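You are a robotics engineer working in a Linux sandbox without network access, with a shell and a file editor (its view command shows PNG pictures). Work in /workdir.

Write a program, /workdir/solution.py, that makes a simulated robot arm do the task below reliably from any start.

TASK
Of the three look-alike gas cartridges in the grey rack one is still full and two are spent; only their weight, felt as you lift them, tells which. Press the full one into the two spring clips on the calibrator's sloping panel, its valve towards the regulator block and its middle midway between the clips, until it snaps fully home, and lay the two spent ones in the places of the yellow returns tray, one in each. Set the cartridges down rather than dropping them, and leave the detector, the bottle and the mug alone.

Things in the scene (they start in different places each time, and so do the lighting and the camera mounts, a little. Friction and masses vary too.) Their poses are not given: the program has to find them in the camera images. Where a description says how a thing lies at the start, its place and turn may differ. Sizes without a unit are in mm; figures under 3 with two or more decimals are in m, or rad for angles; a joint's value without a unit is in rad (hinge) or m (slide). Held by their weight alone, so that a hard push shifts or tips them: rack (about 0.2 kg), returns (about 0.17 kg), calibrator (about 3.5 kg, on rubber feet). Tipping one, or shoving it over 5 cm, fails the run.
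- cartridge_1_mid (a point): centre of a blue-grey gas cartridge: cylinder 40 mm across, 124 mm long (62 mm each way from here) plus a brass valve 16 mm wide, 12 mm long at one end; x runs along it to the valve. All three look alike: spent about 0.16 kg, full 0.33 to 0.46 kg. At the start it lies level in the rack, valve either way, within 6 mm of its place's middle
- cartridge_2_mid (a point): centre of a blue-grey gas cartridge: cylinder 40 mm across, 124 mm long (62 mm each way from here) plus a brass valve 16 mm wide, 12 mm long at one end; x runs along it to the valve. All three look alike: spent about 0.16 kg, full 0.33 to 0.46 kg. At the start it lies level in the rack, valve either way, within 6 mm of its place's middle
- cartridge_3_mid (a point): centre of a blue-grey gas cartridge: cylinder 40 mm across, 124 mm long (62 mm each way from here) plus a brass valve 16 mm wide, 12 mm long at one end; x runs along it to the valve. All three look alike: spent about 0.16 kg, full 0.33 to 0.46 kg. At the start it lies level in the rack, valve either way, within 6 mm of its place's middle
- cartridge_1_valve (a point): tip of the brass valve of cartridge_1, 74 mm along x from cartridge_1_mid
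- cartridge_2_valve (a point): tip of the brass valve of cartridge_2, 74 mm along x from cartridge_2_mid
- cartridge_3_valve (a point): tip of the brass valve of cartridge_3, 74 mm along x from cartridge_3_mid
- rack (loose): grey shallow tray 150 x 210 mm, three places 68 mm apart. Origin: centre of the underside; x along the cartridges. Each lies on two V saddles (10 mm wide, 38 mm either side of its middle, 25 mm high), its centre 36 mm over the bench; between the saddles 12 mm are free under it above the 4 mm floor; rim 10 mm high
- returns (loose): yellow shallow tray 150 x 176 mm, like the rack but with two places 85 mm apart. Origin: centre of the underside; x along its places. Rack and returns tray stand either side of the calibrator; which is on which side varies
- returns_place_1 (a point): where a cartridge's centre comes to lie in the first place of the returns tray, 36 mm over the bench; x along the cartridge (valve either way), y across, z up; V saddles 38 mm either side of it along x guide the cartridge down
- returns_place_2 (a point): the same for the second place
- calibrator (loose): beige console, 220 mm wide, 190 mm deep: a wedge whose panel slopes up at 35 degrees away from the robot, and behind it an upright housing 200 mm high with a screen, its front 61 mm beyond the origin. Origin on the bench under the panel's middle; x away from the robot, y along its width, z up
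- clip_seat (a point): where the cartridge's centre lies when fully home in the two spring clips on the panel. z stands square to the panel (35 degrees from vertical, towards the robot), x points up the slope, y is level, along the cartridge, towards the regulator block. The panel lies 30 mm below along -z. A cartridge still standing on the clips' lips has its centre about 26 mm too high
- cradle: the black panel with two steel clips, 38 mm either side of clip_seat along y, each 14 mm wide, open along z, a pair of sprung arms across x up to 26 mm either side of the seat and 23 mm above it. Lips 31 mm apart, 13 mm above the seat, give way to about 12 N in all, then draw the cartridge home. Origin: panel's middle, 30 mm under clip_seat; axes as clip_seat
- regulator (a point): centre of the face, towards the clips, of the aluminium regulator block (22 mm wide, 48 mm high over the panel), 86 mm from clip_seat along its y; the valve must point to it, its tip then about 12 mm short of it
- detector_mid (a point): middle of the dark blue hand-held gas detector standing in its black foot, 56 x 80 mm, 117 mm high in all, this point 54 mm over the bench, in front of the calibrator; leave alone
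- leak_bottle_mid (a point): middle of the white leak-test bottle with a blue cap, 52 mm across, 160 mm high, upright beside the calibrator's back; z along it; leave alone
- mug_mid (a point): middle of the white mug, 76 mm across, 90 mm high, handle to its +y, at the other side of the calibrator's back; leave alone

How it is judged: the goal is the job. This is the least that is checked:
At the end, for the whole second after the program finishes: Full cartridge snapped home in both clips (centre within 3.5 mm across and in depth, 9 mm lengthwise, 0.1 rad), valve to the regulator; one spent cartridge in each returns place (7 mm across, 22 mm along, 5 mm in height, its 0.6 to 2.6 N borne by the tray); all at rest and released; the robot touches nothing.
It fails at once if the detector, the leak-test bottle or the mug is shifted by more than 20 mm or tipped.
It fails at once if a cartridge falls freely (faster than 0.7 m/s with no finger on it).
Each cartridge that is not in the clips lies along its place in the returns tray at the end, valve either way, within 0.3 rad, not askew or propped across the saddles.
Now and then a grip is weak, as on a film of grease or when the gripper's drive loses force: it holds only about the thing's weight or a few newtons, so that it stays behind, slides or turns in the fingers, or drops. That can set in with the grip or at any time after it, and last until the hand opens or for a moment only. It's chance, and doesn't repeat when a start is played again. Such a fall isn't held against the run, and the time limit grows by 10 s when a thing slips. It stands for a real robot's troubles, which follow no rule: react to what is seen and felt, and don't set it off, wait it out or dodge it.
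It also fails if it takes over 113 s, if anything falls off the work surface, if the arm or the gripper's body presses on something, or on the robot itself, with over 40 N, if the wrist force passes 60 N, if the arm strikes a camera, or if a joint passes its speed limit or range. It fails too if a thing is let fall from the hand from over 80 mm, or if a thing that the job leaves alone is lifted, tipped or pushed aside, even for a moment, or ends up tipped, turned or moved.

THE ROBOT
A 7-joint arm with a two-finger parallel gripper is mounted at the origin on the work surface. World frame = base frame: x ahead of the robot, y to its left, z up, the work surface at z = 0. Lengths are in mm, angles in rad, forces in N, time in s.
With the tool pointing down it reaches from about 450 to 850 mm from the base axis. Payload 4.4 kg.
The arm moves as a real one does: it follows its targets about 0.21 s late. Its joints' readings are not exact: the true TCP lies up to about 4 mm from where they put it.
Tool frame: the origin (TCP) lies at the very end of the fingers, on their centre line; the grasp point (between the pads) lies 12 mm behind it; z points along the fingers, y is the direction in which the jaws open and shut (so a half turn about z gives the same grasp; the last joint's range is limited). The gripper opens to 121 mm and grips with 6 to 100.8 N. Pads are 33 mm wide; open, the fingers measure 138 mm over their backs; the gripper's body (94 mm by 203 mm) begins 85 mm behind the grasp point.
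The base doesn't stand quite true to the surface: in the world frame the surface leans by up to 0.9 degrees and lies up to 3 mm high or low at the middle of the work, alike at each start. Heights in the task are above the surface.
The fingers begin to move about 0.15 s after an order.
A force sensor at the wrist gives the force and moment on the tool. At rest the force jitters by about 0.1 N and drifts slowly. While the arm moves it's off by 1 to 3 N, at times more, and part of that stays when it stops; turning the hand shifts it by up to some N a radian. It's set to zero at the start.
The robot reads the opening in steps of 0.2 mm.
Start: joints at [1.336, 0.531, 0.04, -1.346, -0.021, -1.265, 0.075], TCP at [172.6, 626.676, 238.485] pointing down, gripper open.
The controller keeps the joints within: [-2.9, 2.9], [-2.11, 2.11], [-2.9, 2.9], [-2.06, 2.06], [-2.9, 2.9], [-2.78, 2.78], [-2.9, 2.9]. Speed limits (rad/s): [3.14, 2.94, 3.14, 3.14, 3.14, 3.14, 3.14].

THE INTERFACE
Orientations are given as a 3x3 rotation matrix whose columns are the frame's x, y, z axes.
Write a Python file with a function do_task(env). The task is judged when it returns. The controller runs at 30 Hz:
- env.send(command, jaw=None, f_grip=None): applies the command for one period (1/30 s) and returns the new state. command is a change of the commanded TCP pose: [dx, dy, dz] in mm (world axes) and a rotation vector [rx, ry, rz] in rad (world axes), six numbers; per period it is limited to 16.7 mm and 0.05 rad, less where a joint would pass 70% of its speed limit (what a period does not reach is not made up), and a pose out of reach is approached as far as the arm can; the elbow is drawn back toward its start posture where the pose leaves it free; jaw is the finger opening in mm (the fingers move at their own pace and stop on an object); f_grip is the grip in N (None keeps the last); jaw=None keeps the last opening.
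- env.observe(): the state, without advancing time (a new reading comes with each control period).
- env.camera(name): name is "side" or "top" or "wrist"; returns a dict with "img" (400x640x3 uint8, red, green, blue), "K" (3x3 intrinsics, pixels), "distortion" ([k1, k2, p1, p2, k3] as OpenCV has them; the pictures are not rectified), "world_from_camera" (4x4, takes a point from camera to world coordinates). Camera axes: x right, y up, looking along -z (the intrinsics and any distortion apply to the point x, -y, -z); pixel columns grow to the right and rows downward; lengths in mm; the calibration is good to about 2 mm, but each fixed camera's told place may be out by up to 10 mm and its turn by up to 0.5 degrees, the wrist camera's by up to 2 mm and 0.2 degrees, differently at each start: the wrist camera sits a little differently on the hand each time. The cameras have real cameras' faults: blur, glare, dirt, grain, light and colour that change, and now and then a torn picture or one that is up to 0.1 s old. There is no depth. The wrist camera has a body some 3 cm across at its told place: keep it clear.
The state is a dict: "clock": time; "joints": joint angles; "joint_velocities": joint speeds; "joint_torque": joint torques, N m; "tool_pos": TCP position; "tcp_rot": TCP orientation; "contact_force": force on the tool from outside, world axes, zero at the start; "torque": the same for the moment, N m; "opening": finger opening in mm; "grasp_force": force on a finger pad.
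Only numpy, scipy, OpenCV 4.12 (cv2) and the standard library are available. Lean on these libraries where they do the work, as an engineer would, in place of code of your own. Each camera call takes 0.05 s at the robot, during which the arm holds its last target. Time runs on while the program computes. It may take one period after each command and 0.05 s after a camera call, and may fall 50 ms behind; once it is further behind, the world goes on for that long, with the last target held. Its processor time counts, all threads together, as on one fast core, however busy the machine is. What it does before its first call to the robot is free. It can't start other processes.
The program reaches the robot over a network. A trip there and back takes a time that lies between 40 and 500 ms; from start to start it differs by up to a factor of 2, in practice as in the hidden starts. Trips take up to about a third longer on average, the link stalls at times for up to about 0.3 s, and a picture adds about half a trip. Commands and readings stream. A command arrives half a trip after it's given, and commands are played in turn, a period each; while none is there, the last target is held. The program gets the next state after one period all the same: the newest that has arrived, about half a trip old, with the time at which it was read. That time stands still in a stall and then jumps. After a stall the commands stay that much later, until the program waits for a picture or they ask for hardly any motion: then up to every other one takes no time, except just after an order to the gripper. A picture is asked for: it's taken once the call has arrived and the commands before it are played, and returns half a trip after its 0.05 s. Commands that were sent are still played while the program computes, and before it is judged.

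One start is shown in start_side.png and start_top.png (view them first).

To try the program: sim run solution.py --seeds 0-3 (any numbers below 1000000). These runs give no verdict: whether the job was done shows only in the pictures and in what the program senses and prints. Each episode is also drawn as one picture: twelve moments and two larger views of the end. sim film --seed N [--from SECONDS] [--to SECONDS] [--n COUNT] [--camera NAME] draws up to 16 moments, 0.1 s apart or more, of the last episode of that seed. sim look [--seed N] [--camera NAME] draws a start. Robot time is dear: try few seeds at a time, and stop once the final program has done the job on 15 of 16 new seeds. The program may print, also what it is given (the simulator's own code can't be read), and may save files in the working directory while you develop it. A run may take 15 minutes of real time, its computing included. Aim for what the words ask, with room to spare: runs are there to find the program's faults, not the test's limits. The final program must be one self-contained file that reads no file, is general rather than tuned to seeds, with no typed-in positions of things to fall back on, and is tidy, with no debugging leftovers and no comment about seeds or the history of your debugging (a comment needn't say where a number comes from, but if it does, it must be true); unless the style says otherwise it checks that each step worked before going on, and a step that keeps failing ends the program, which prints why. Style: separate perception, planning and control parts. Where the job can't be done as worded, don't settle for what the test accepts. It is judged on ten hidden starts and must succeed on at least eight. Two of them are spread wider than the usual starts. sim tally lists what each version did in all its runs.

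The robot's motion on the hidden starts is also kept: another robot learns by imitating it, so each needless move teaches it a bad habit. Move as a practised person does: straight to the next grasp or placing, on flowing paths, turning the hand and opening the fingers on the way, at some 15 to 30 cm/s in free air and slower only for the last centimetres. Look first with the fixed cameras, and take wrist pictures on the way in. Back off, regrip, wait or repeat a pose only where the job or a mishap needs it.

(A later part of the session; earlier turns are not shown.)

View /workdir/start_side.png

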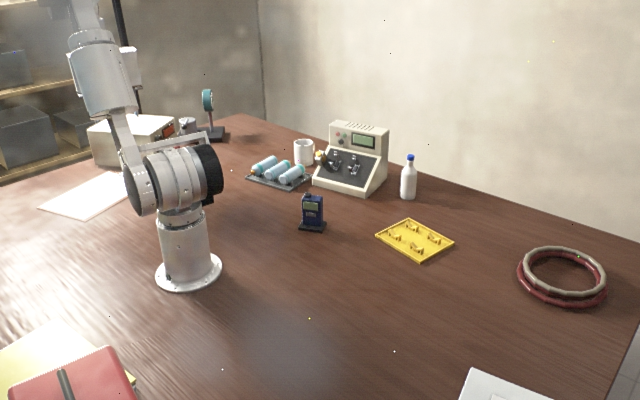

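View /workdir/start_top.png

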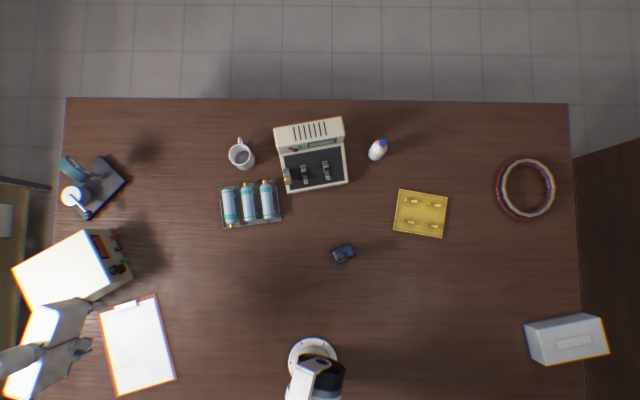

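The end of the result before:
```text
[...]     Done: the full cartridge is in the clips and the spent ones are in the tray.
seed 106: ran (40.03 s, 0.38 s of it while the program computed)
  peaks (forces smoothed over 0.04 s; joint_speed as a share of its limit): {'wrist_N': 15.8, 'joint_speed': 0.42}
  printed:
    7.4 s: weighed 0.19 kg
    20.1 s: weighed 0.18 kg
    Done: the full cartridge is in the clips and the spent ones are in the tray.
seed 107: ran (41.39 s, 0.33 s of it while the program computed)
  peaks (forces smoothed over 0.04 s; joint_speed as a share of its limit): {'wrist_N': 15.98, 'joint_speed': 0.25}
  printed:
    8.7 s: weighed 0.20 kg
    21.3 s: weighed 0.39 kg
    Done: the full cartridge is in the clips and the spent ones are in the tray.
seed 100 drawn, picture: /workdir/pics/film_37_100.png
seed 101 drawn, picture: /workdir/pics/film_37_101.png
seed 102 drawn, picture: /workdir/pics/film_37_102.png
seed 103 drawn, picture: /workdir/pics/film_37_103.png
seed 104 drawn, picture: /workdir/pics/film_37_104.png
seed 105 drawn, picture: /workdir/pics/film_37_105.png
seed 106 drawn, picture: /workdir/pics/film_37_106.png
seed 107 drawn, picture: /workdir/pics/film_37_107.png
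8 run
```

```bash
cd /workdir && sim run solution.py --seeds 108-115 > final2.txt 2>&1; cat final2.txt
```

```text
seed 108: ran (42.75 s, 0.28 s of it while the program computed)
  peaks (forces smoothed over 0.04 s; joint_speed as a share of its limit): {'wrist_N': 15.75, 'joint_speed': 0.23}
  printed:
    8.9 s: weighed 0.42 kg
    Done: the full cartridge is in the clips and the spent ones are in the tray.
seed 109: ran (38.68 s, 0.17 s of it while the program computed)
  peaks (forces smoothed over 0.04 s; joint_speed as a share of its limit): {'wrist_N': 17.17, 'joint_speed': 0.44}
  printed:
    6.6 s: weighed 0.18 kg
    19.1 s: weighed 0.43 kg
    Done: the full cartridge is in the clips and the spent ones are in the tray.
seed 110: ran (40.85 s, 0.35 s of it while the program computed)
  peaks (forces smoothed over 0.04 s; joint_speed as a share of its limit): {'wrist_N': 17.86, 'joint_speed': 0.46}
  printed:
    6.9 s: weighed 0.17 kg
    20.0 s: weighed 0.18 kg
    Done: the full cartridge is in the clips and the spent ones are in the tray.
seed 111: ran (41.06 s, 0.39 s of it while the program computed)
  peaks (forces smoothed over 0.04 s; joint_speed as a share of its limit): {'wrist_N': 15.79, 'joint_speed': 0.53}
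  printed:
    7.4 s: weighed 0.15 kg
    20.7 s: weighed 0.18 kg
    Done: the full cartridge is in the clips and the spent ones are in the tray.
seed 112: ran (39.98 s, 0.21 s of it while the program computed)
  peaks (forces smoothed over 0.04 s; joint_speed as a share of its limit): {'wrist_N': 16.09, 'joint_speed': 0.48}
  printed:
    6.3 s: weighed 0.16 kg
    19.4 s: weighed 0.16 kg
    Done: the full cartridge is in the clips and the spent ones are in the tray.
seed 113: ran (44.28 s, 0.28 s of it while the program computed)
  peaks (forces smoothed over 0.04 s; joint_speed as a share of its limit): {'wrist_N': 15.89, 'joint_speed': 0.3}
  printed:
    9.7 s: weighed 0.20 kg
    23.2 s: weighed 0.16 kg
    Done: the full cartridge is in the clips and the spent ones are in the tray.
seed 114: ran (39.2 s, 0.36 s of it while the program computed)
  peaks (forces smoothed over 0.04 s; joint_speed as a share of its limit): {'wrist_N': 15.88, 'joint_speed': 0.42}
  printed:
    6.8 s: weighed 0.41 kg
    Done: the full cartridge is in the clips and the spent ones are in the tray.
seed 115: ran (43.73 s, 0.32 s of it while the program computed)
  peaks (forces smoothed over 0.04 s; joint_speed as a share of its limit): {'wrist_N': 17.69, 'joint_speed': 0.22}
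  printed:
    8.9 s: weighed 0.18 kg
    22.3 s: weighed 0.20 kg
    Done: the full cartridge is in the clips and the spent ones are in the tray.
seed 108 drawn, picture: /workdir/pics/film_45_108.png
seed 109 drawn, picture: /workdir/pics/film_45_109.png
seed 110 drawn, picture: /workdir/pics/film_45_110.png
seed 111 drawn, picture: /workdir/pics/film_45_111.png
seed 112 drawn, picture: /workdir/pics/film_45_112.png
seed 113 drawn, picture: /workdir/pics/film_45_113.png
seed 114 drawn, picture: /workdir/pics/film_45_114.png
seed 115 drawn, picture: /workdir/pics/film_45_115.png
8 run
```

View /workdir/pics/film_45_108.png

```bash
cd /workdir && sim tally | tail -40; python3 -c "
import cv2;print(cv2.imread('pics/film_45_108.png').shape)"; ls pics | grep -E "_1[01][0-9]"
```

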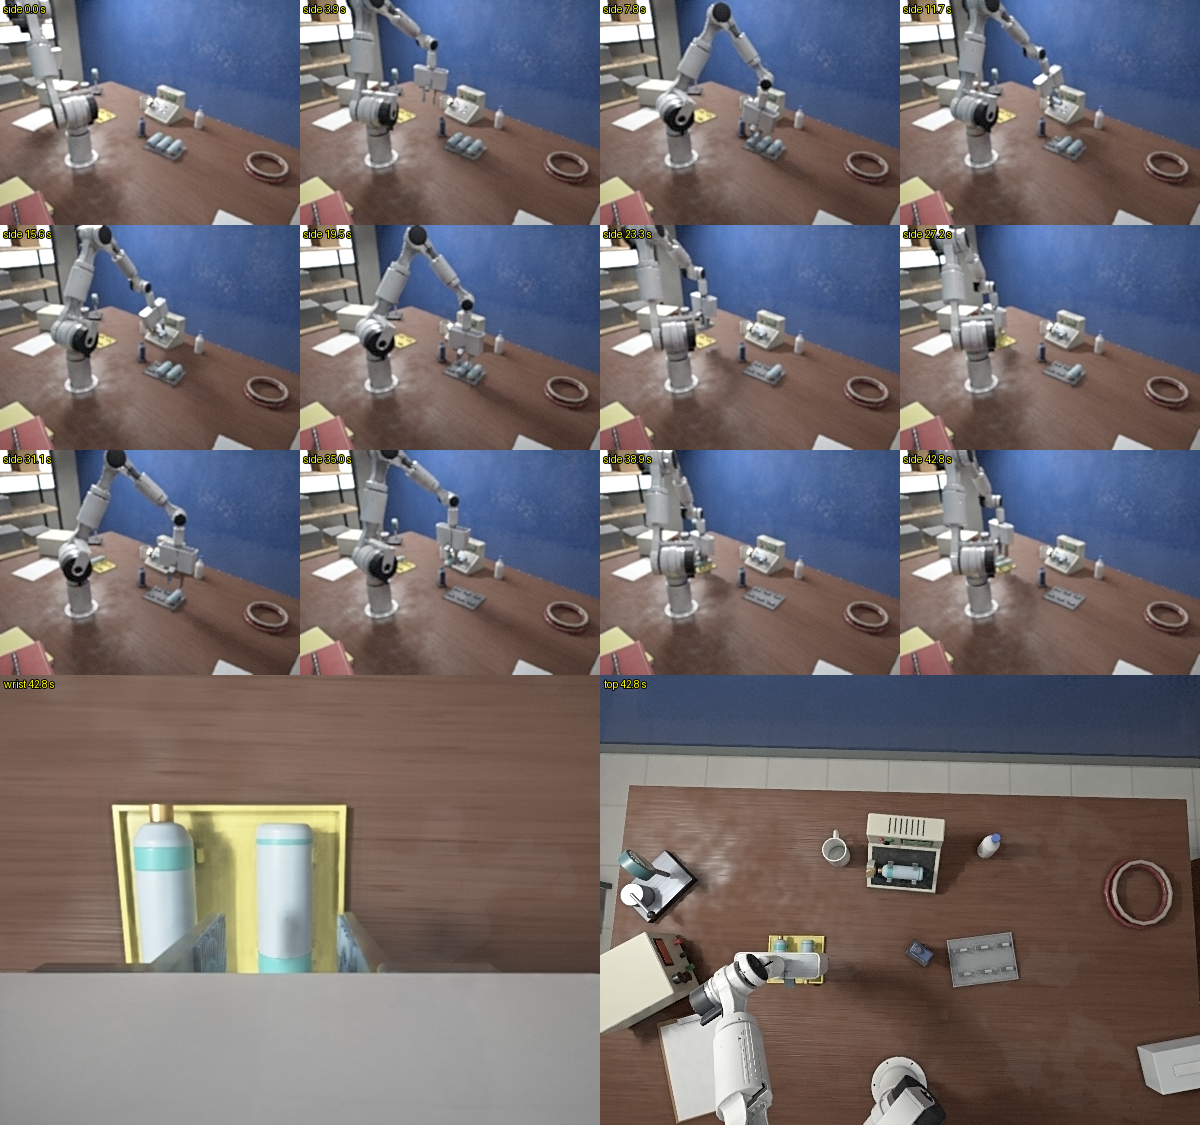

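```text
versions 1-4: 5 runs
version 5, dev/run.py: 1 runs, on seeds 0; peak wrist force 0 N, highest fall 0 mm, largest shift of a thing to be left alone 0 mm
version 6, dev/run.py: 1 runs, on seeds 0; peak wrist force 30 N, highest fall 1 mm, largest shift of a thing to be left alone 662 mm
version 7, dev/run.py: 4 runs, on seeds 2-5; peak wrist force 38 N, highest fall 1 mm, largest shift of a thing to be left alone 671 mm
version 8, dev/run.py: 4 runs, on seeds 6-9; peak wrist force 17 N, highest fall 1 mm, largest shift of a thing to be left alone 673 mm
version 9, dev/inj0.py: 1 runs, on seeds 10; peak wrist force 20 N, highest fall 1 mm, largest shift of a thing to be left alone 570 mm
version 10, dev/inj1.py: 1 runs, on seeds 12; peak wrist force 30 N, highest fall 1 mm, largest shift of a thing to be left alone 646 mm
version 11, dev/inj2.py: 1 runs, on seeds 14; peak wrist force 16 N, highest fall 1 mm, largest shift of a thing to be left alone 662 mm
version 12, dev/inj0.py: 1 runs, on seeds 14; peak wrist force 5 N, highest fall 1 mm, largest shift of a thing to be left alone 420 mm
version 13, dev/inj1.py: 1 runs, on seeds 12; peak wrist force 6 N, highest fall 1 mm, largest shift of a thing to be left alone 239 mm
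version 14, dev/inj3.py: 1 runs, on seeds 7; peak wrist force 5 N, highest fall 1 mm, largest shift of a thing to be left alone 253 mm
version 15, dev/run.py: 8 runs, on seeds 0-1,11,17,24,27,32,34; peak wrist force 17 N, highest fall 2 mm, largest shift of a thing to be left alone 671 mm
version 16, solution.py as it stands: 16 runs, on seeds 100-115; peak wrist force 18 N, highest fall 1 mm, largest shift of a thing to be left alone 674 mm
(1125, 1200, 3)
film_37_100.png
film_37_101.png
film_37_102.png
film_37_103.png
film_37_104.png
film_37_105.png
film_37_106.png
film_37_107.png
film_45_108.png
film_45_109.png
film_45_110.png
film_45_111.png
film_45_112.png
film_45_113.png
film_45_114.png
film_45_115.png
```

```bash
cd /workdir && sim look --seed 108 --camera top; sim film --seed 108 --camera top --n 2 --from 0; sim --help | head -40; ls dev
```

```bash
cd /workdir && python3 -c "
import cv2,numpy as np,glob
for k,(v,r) in enumerate([(37,range(100,108)),(45,range(108,116))]):
    T=[]
    for s in r:
        im=cv2.imread(f'pics/film_{v}_{s}.png')
        w=cv2.resize(im[675:1000,0:600],(400,217)); t=im[675+90:675+390,700:1100]
        t=np.vstack([t,w]); cv2.putText(t,str(s),(5,20),0,.7,(0,0,255),2);T.append(t)
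    cv2.imwrite(f'end{k}.png',np.vstack([np.hstack(T[:4]),np.hstack(T[4:])]))
"
```

View /workdir/end0.png

View /workdir/end1.png

```text
picture: /workdir/pics/look_53.png
picture: /workdir/pics/part_0_108.png
usage: sim [-h] {run,look,film,tally} ...

positional arguments:
  {run,look,film,tally}

options:
  -h, --help            show this help message and exit
base.py
cap.py
ed.py
ex1.py
ex2.py
inj.py
inj0.py
inj1.py
inj2.py
inj3.py
k2.py
kin.py
km.py
meas.py
plot.py
rec.py
run.py
show.py
t1.py
t2.py
t3.py
t4.py
t5.py
t6.py
t7.py
u.py
v2.py
```

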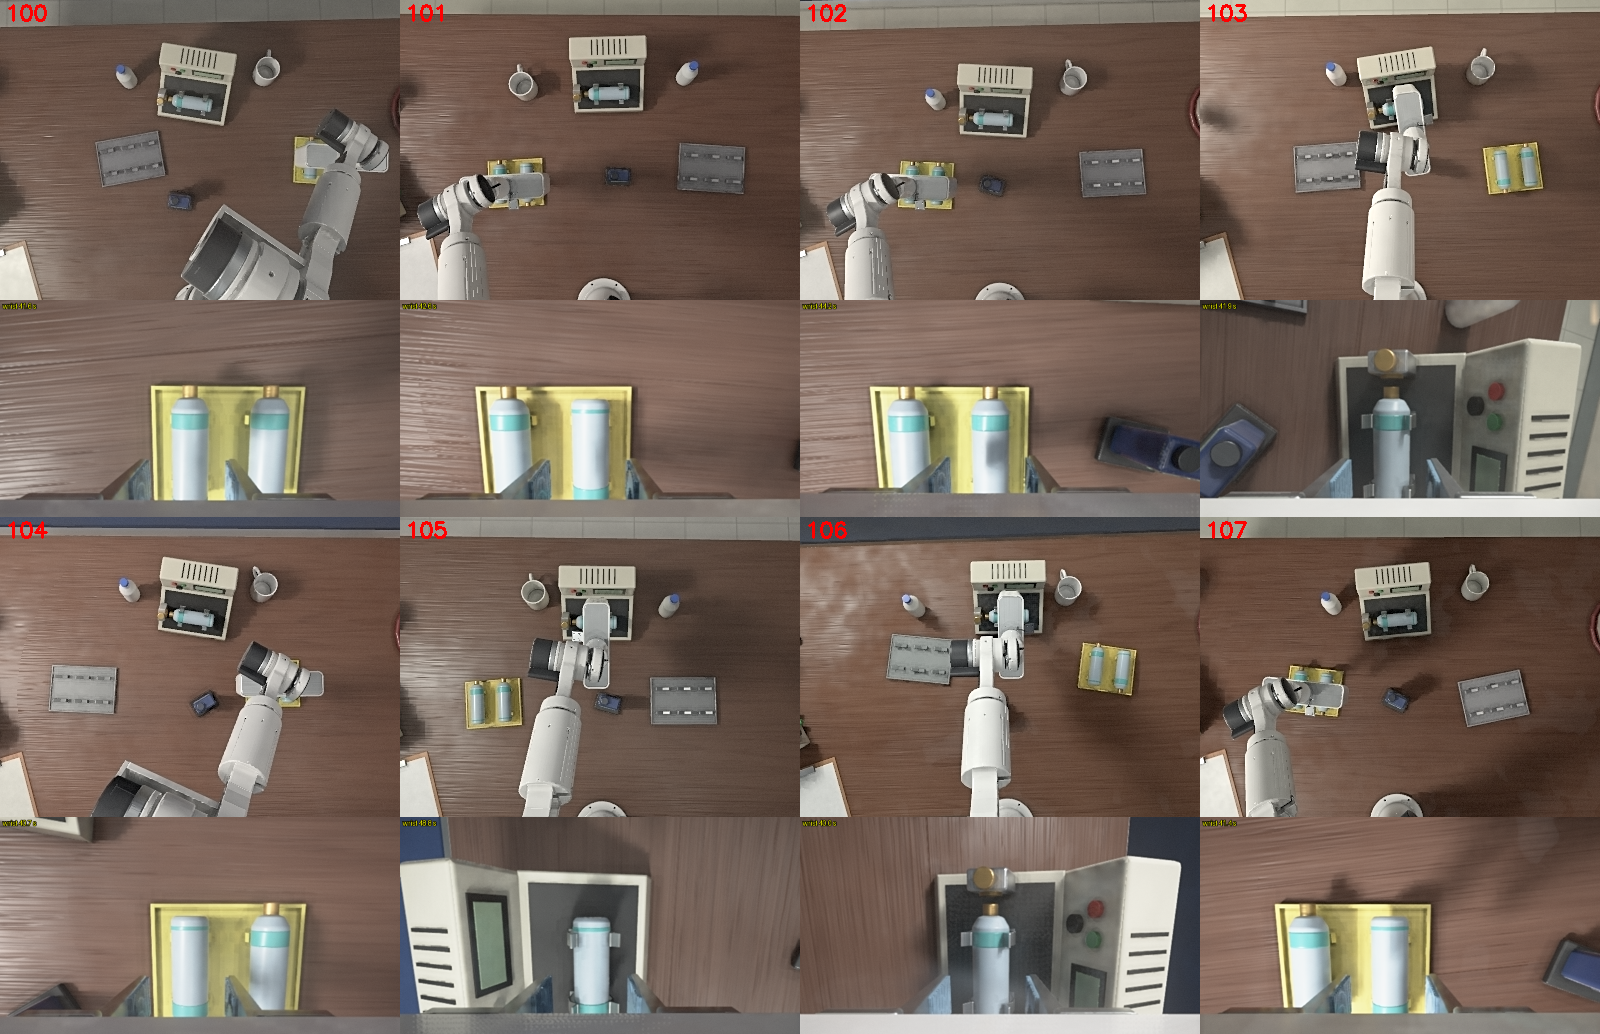

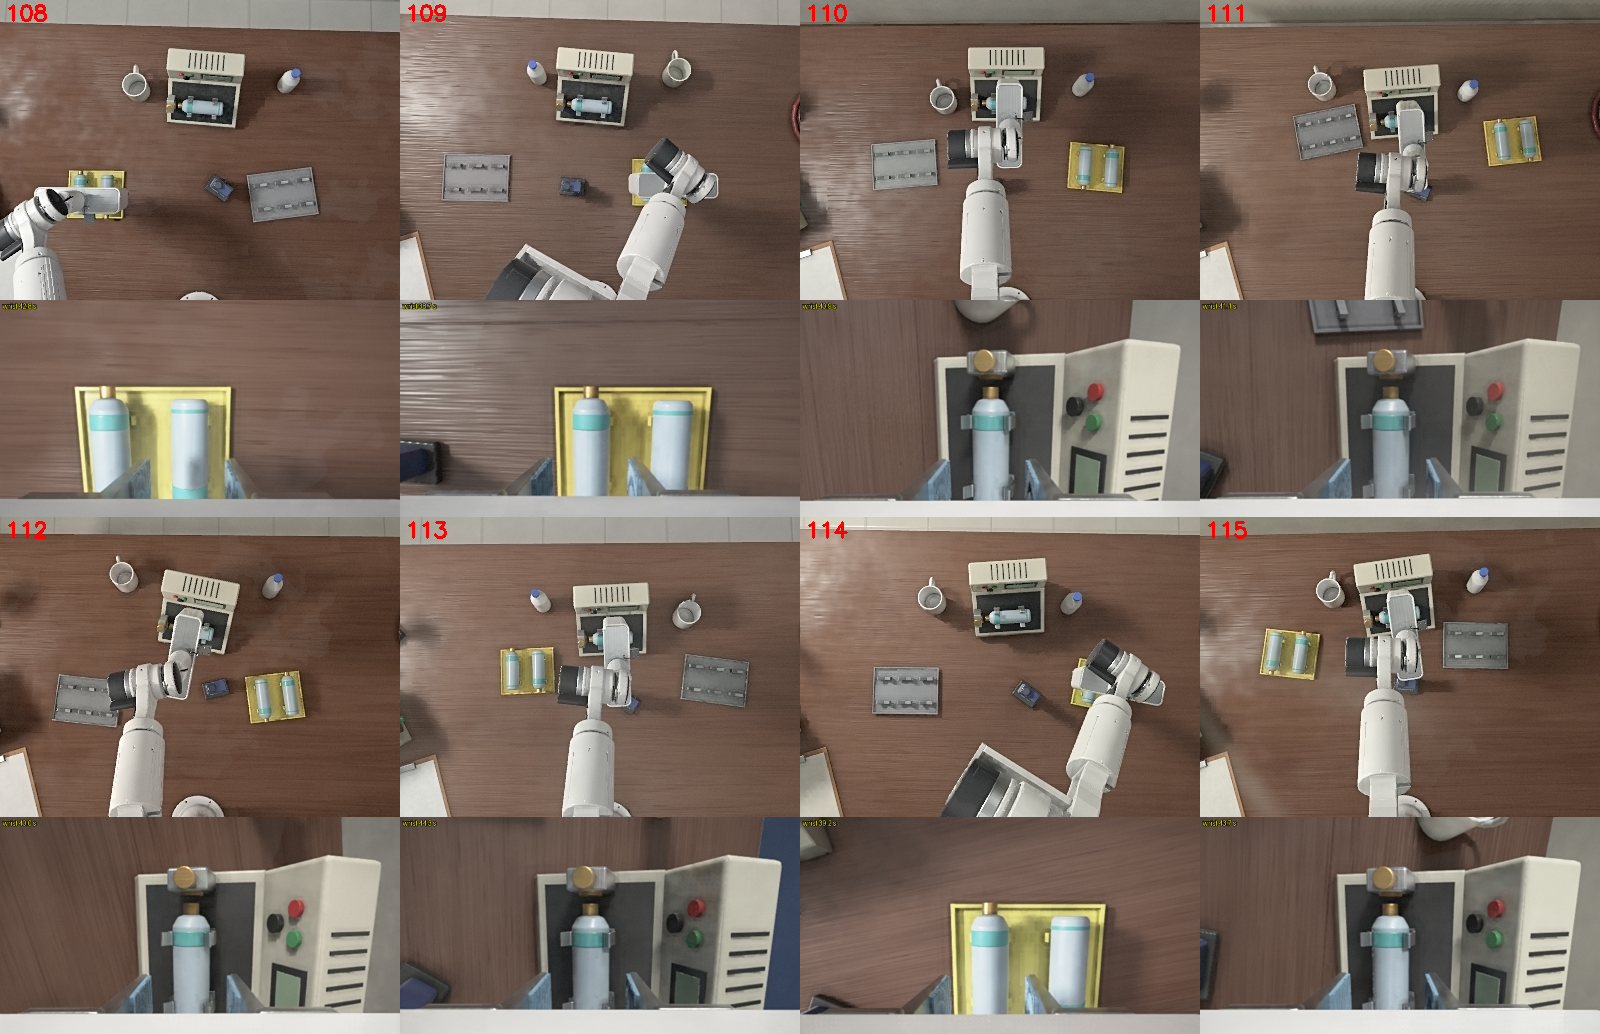

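```bash
cd /workdir && for s in $(seq 100 115); do p=$(sim look --seed $s --camera top | awk '{print $2}'); cp $p /tmp/st_$s.png; done
python3 -c "
import cv2,numpy as np
print(cv2.imread('/tmp/st_100.png').shape)
T=[]
for s in range(100,116):
    e=cv2.imread(f'pics/film_{37 if s<108 else 45}_{s}.png')[675:,600:]
    a=cv2.resize(cv2.imread(f'/tmp/st_{s}.png'),(600,450),interpolation=cv2.INTER_AREA)
    ga,ge=[cv2.cvtColor(x,cv2.COLOR_BGR2GRAY) for x in (a,e)]
    t=np.dstack([ge,ge,ga])[100:360,100:500].copy(); cv2.putText(t,str(s),(5,20),0,.7,(0,255,255),2);T.append(t)
cv2.imwrite('ov.png',np.vstack([np.hstack(T[i:i+4]) for i in range(0,16,4)]))
"
```

View /workdir/ov.png

```text
(400, 640, 3)
```

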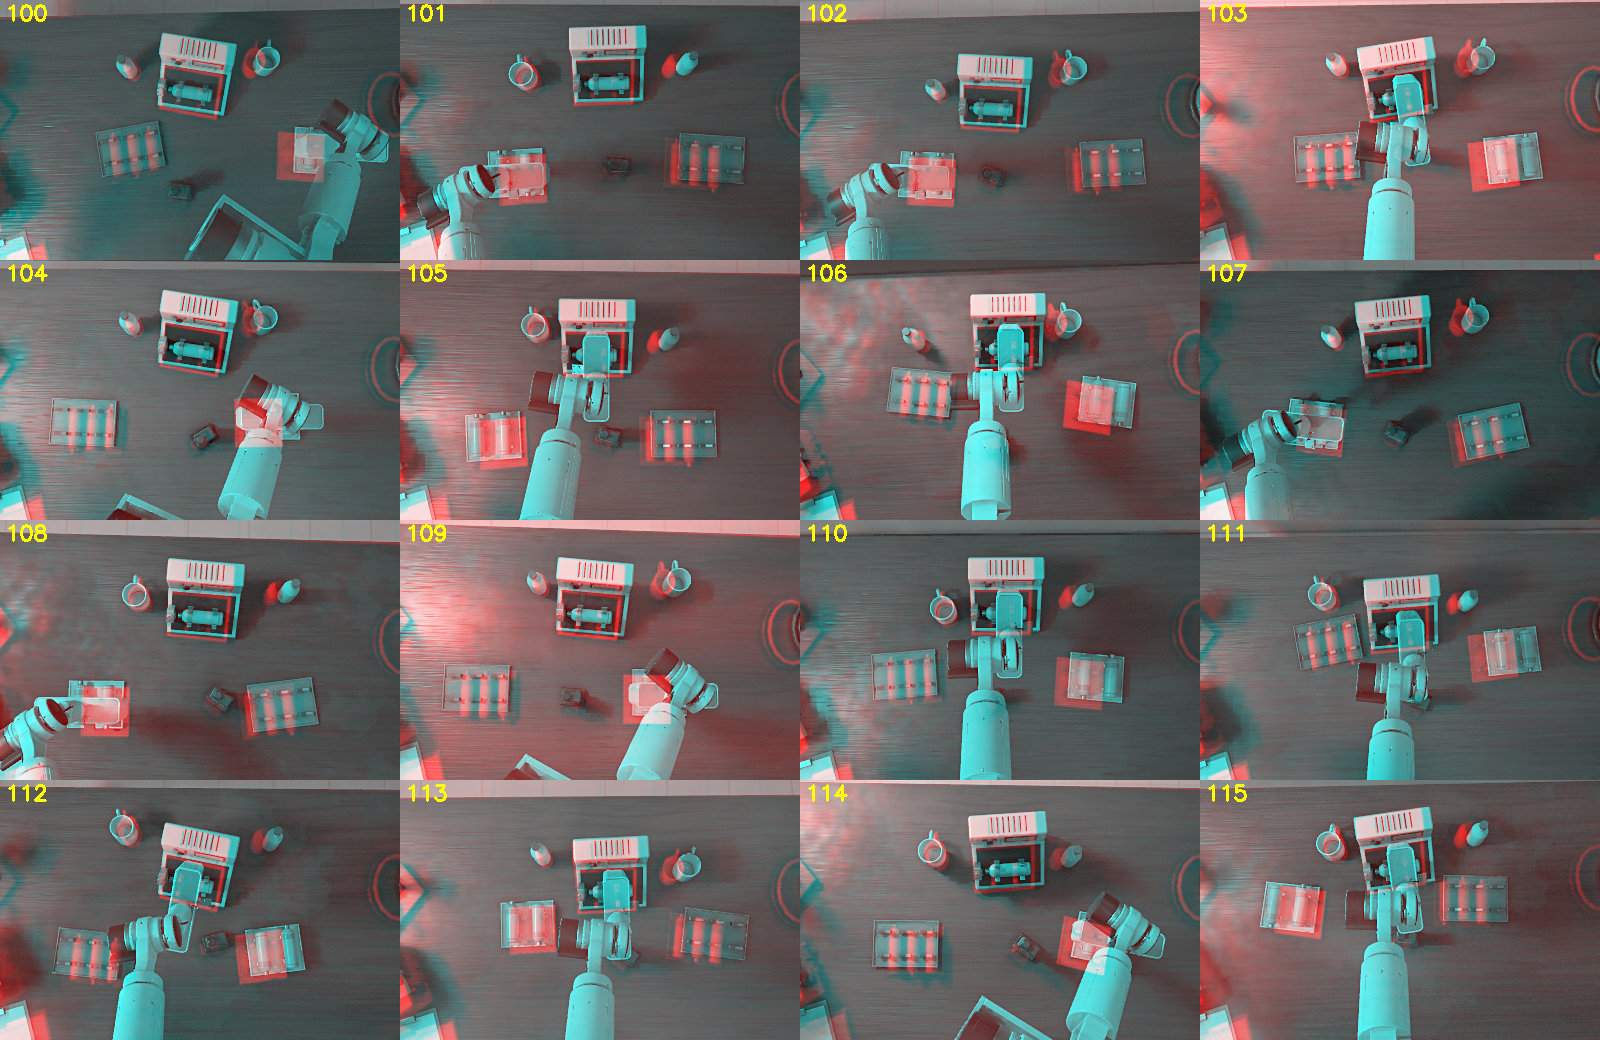

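```bash
cd /workdir && for s in $(seq 100 115); do p=$(sim film --seed $s --camera top --n 2 --from 0 | awk '{print $2}'); cp $p /tmp/f_$s.png; done; python3 -c "
import cv2;print(cv2.imread('/tmp/f_100.png').shape)"
```

View /tmp/f_100.png

```text
(450, 1200, 3)
```

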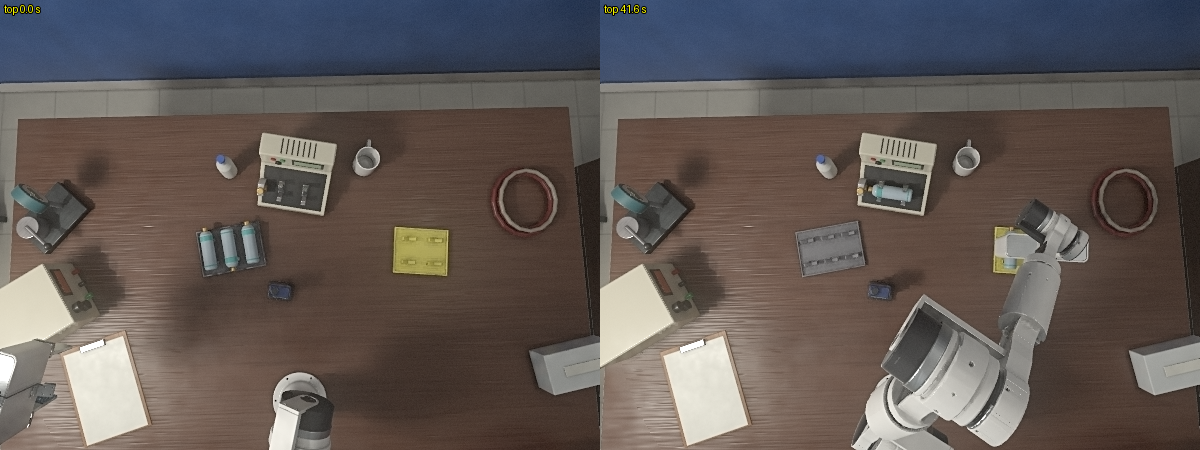

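```bash
cd /workdir && python3 -c "
import cv2,numpy as np
T=[]
for s in range(100,116):
    g=cv2.cvtColor(cv2.imread(f'/tmp/f_{s}.png'),cv2.COLOR_BGR2GRAY); ga,ge=g[:,:600],g[:,600:]
    t=np.dstack([ge,ge,ga])[100:360,100:500].copy(); cv2.putText(t,str(s),(5,20),0,.7,(0,255,255),2);T.append(t)
cv2.imwrite('ov.png',np.vstack([np.hstack(T[i:i+4]) for i in range(0,16,4)]))
"; cat final1.txt | grep -vE "drawn|peaks"; grep -niE "seed|debug|open\(|TODO" solution.py; wc -l solution.py
```

View /workdir/ov.png

```text
seed 100: ran (41.63 s, 0.32 s of it while the program computed)
  printed:
    7.6 s: weighed 0.18 kg
    20.7 s: weighed 0.36 kg
    Done: the full cartridge is in the clips and the spent ones are in the tray.
seed 101: ran (42.62 s, 0.27 s of it while the program computed)
  printed:
    8.7 s: weighed 0.18 kg
    22.2 s: weighed 0.45 kg
    Done: the full cartridge is in the clips and the spent ones are in the tray.
seed 102: ran (44.2 s, 0.45 s of it while the program computed)
  printed:
    9.8 s: weighed 0.16 kg
    23.5 s: weighed 0.40 kg
    Done: the full cartridge is in the clips and the spent ones are in the tray.
seed 103: ran (41.85 s, 0.33 s of it while the program computed)
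  printed:
    7.4 s: weighed 0.17 kg
    20.9 s: weighed 0.17 kg
    Done: the full cartridge is in the clips and the spent ones are in the tray.
seed 104: ran (40.66 s, 0.12 s of it while the program computed)
  printed:
    6.8 s: weighed 0.14 kg
    19.9 s: weighed 0.43 kg
    Done: the full cartridge is in the clips and the spent ones are in the tray.
seed 105: ran (48.75 s, 0.24 s of it while the program computed)
  printed:
    8.4 s: weighed 0.19 kg
    22.1 s: weighed 0.17 kg
    34.8 s: the cartridge slipped out of the fingers
    Done: the full cartridge is in the clips and the spent ones are in the tray.
seed 106: ran (40.03 s, 0.38 s of it while the program computed)
  printed:
    7.4 s: weighed 0.19 kg
    20.1 s: weighed 0.18 kg
    Done: the full cartridge is in the clips and the spent ones are in the tray.
seed 107: ran (41.39 s, 0.33 s of it while the program computed)
  printed:
    8.7 s: weighed 0.20 kg
    21.3 s: weighed 0.39 kg
    Done: the full cartridge is in the clips and the spent ones are in the tray.
8 run
1336 solution.py
```

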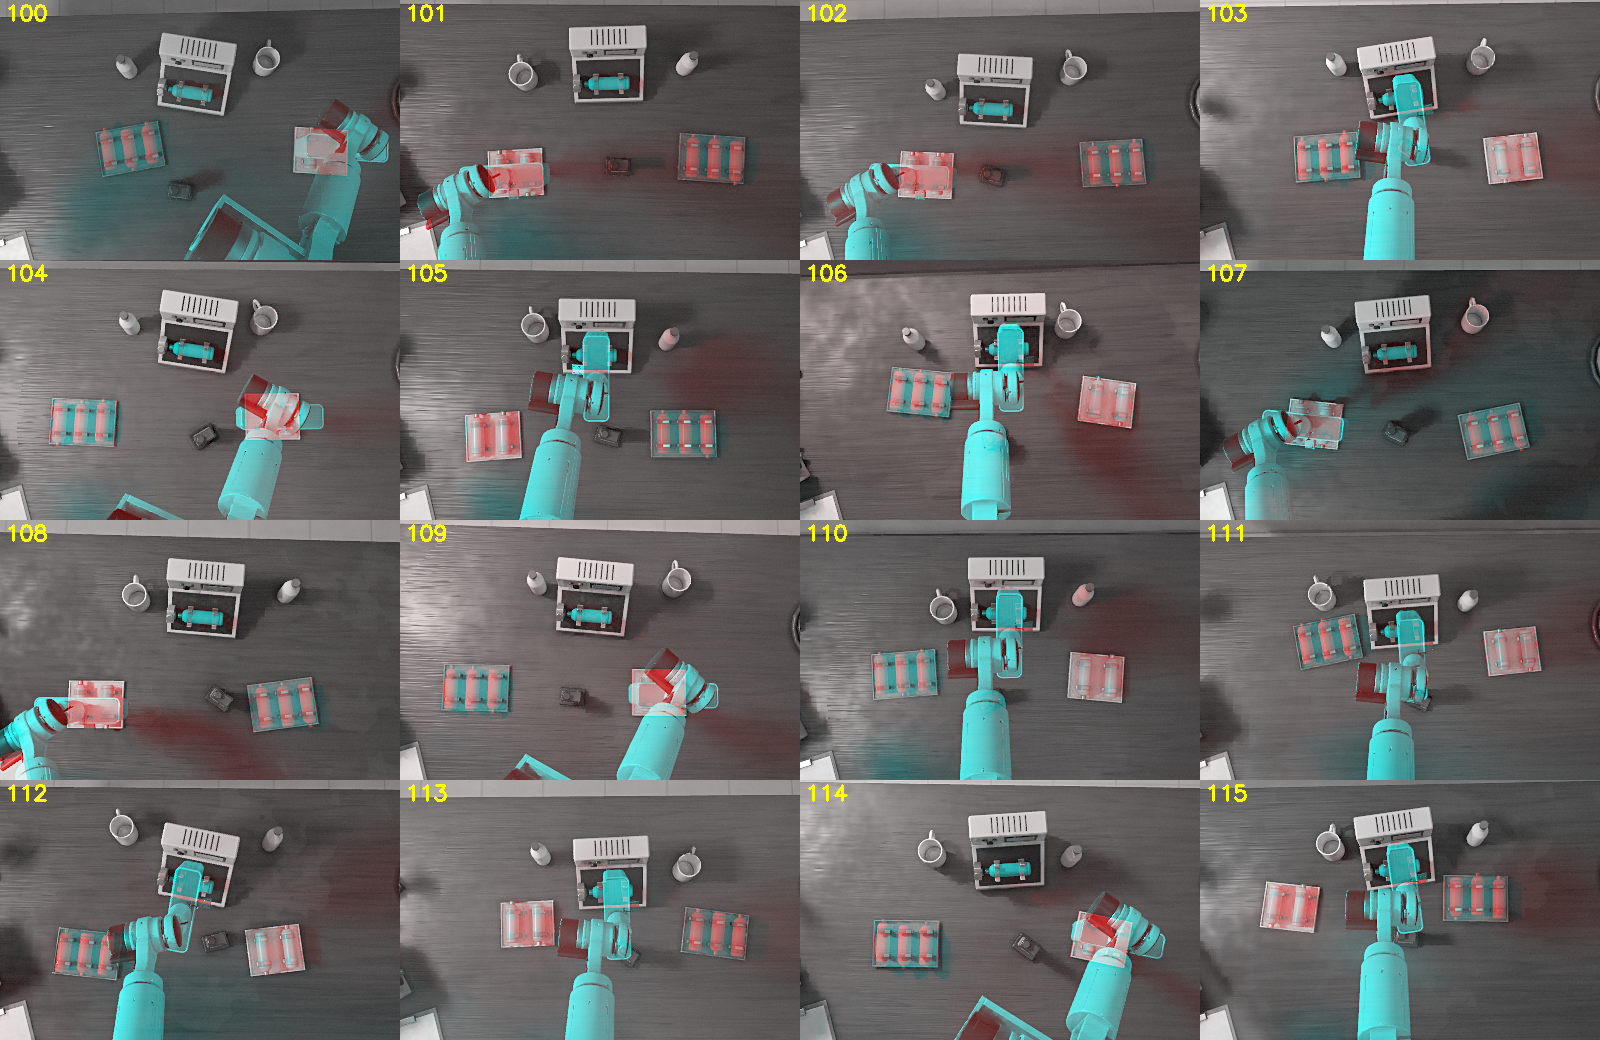

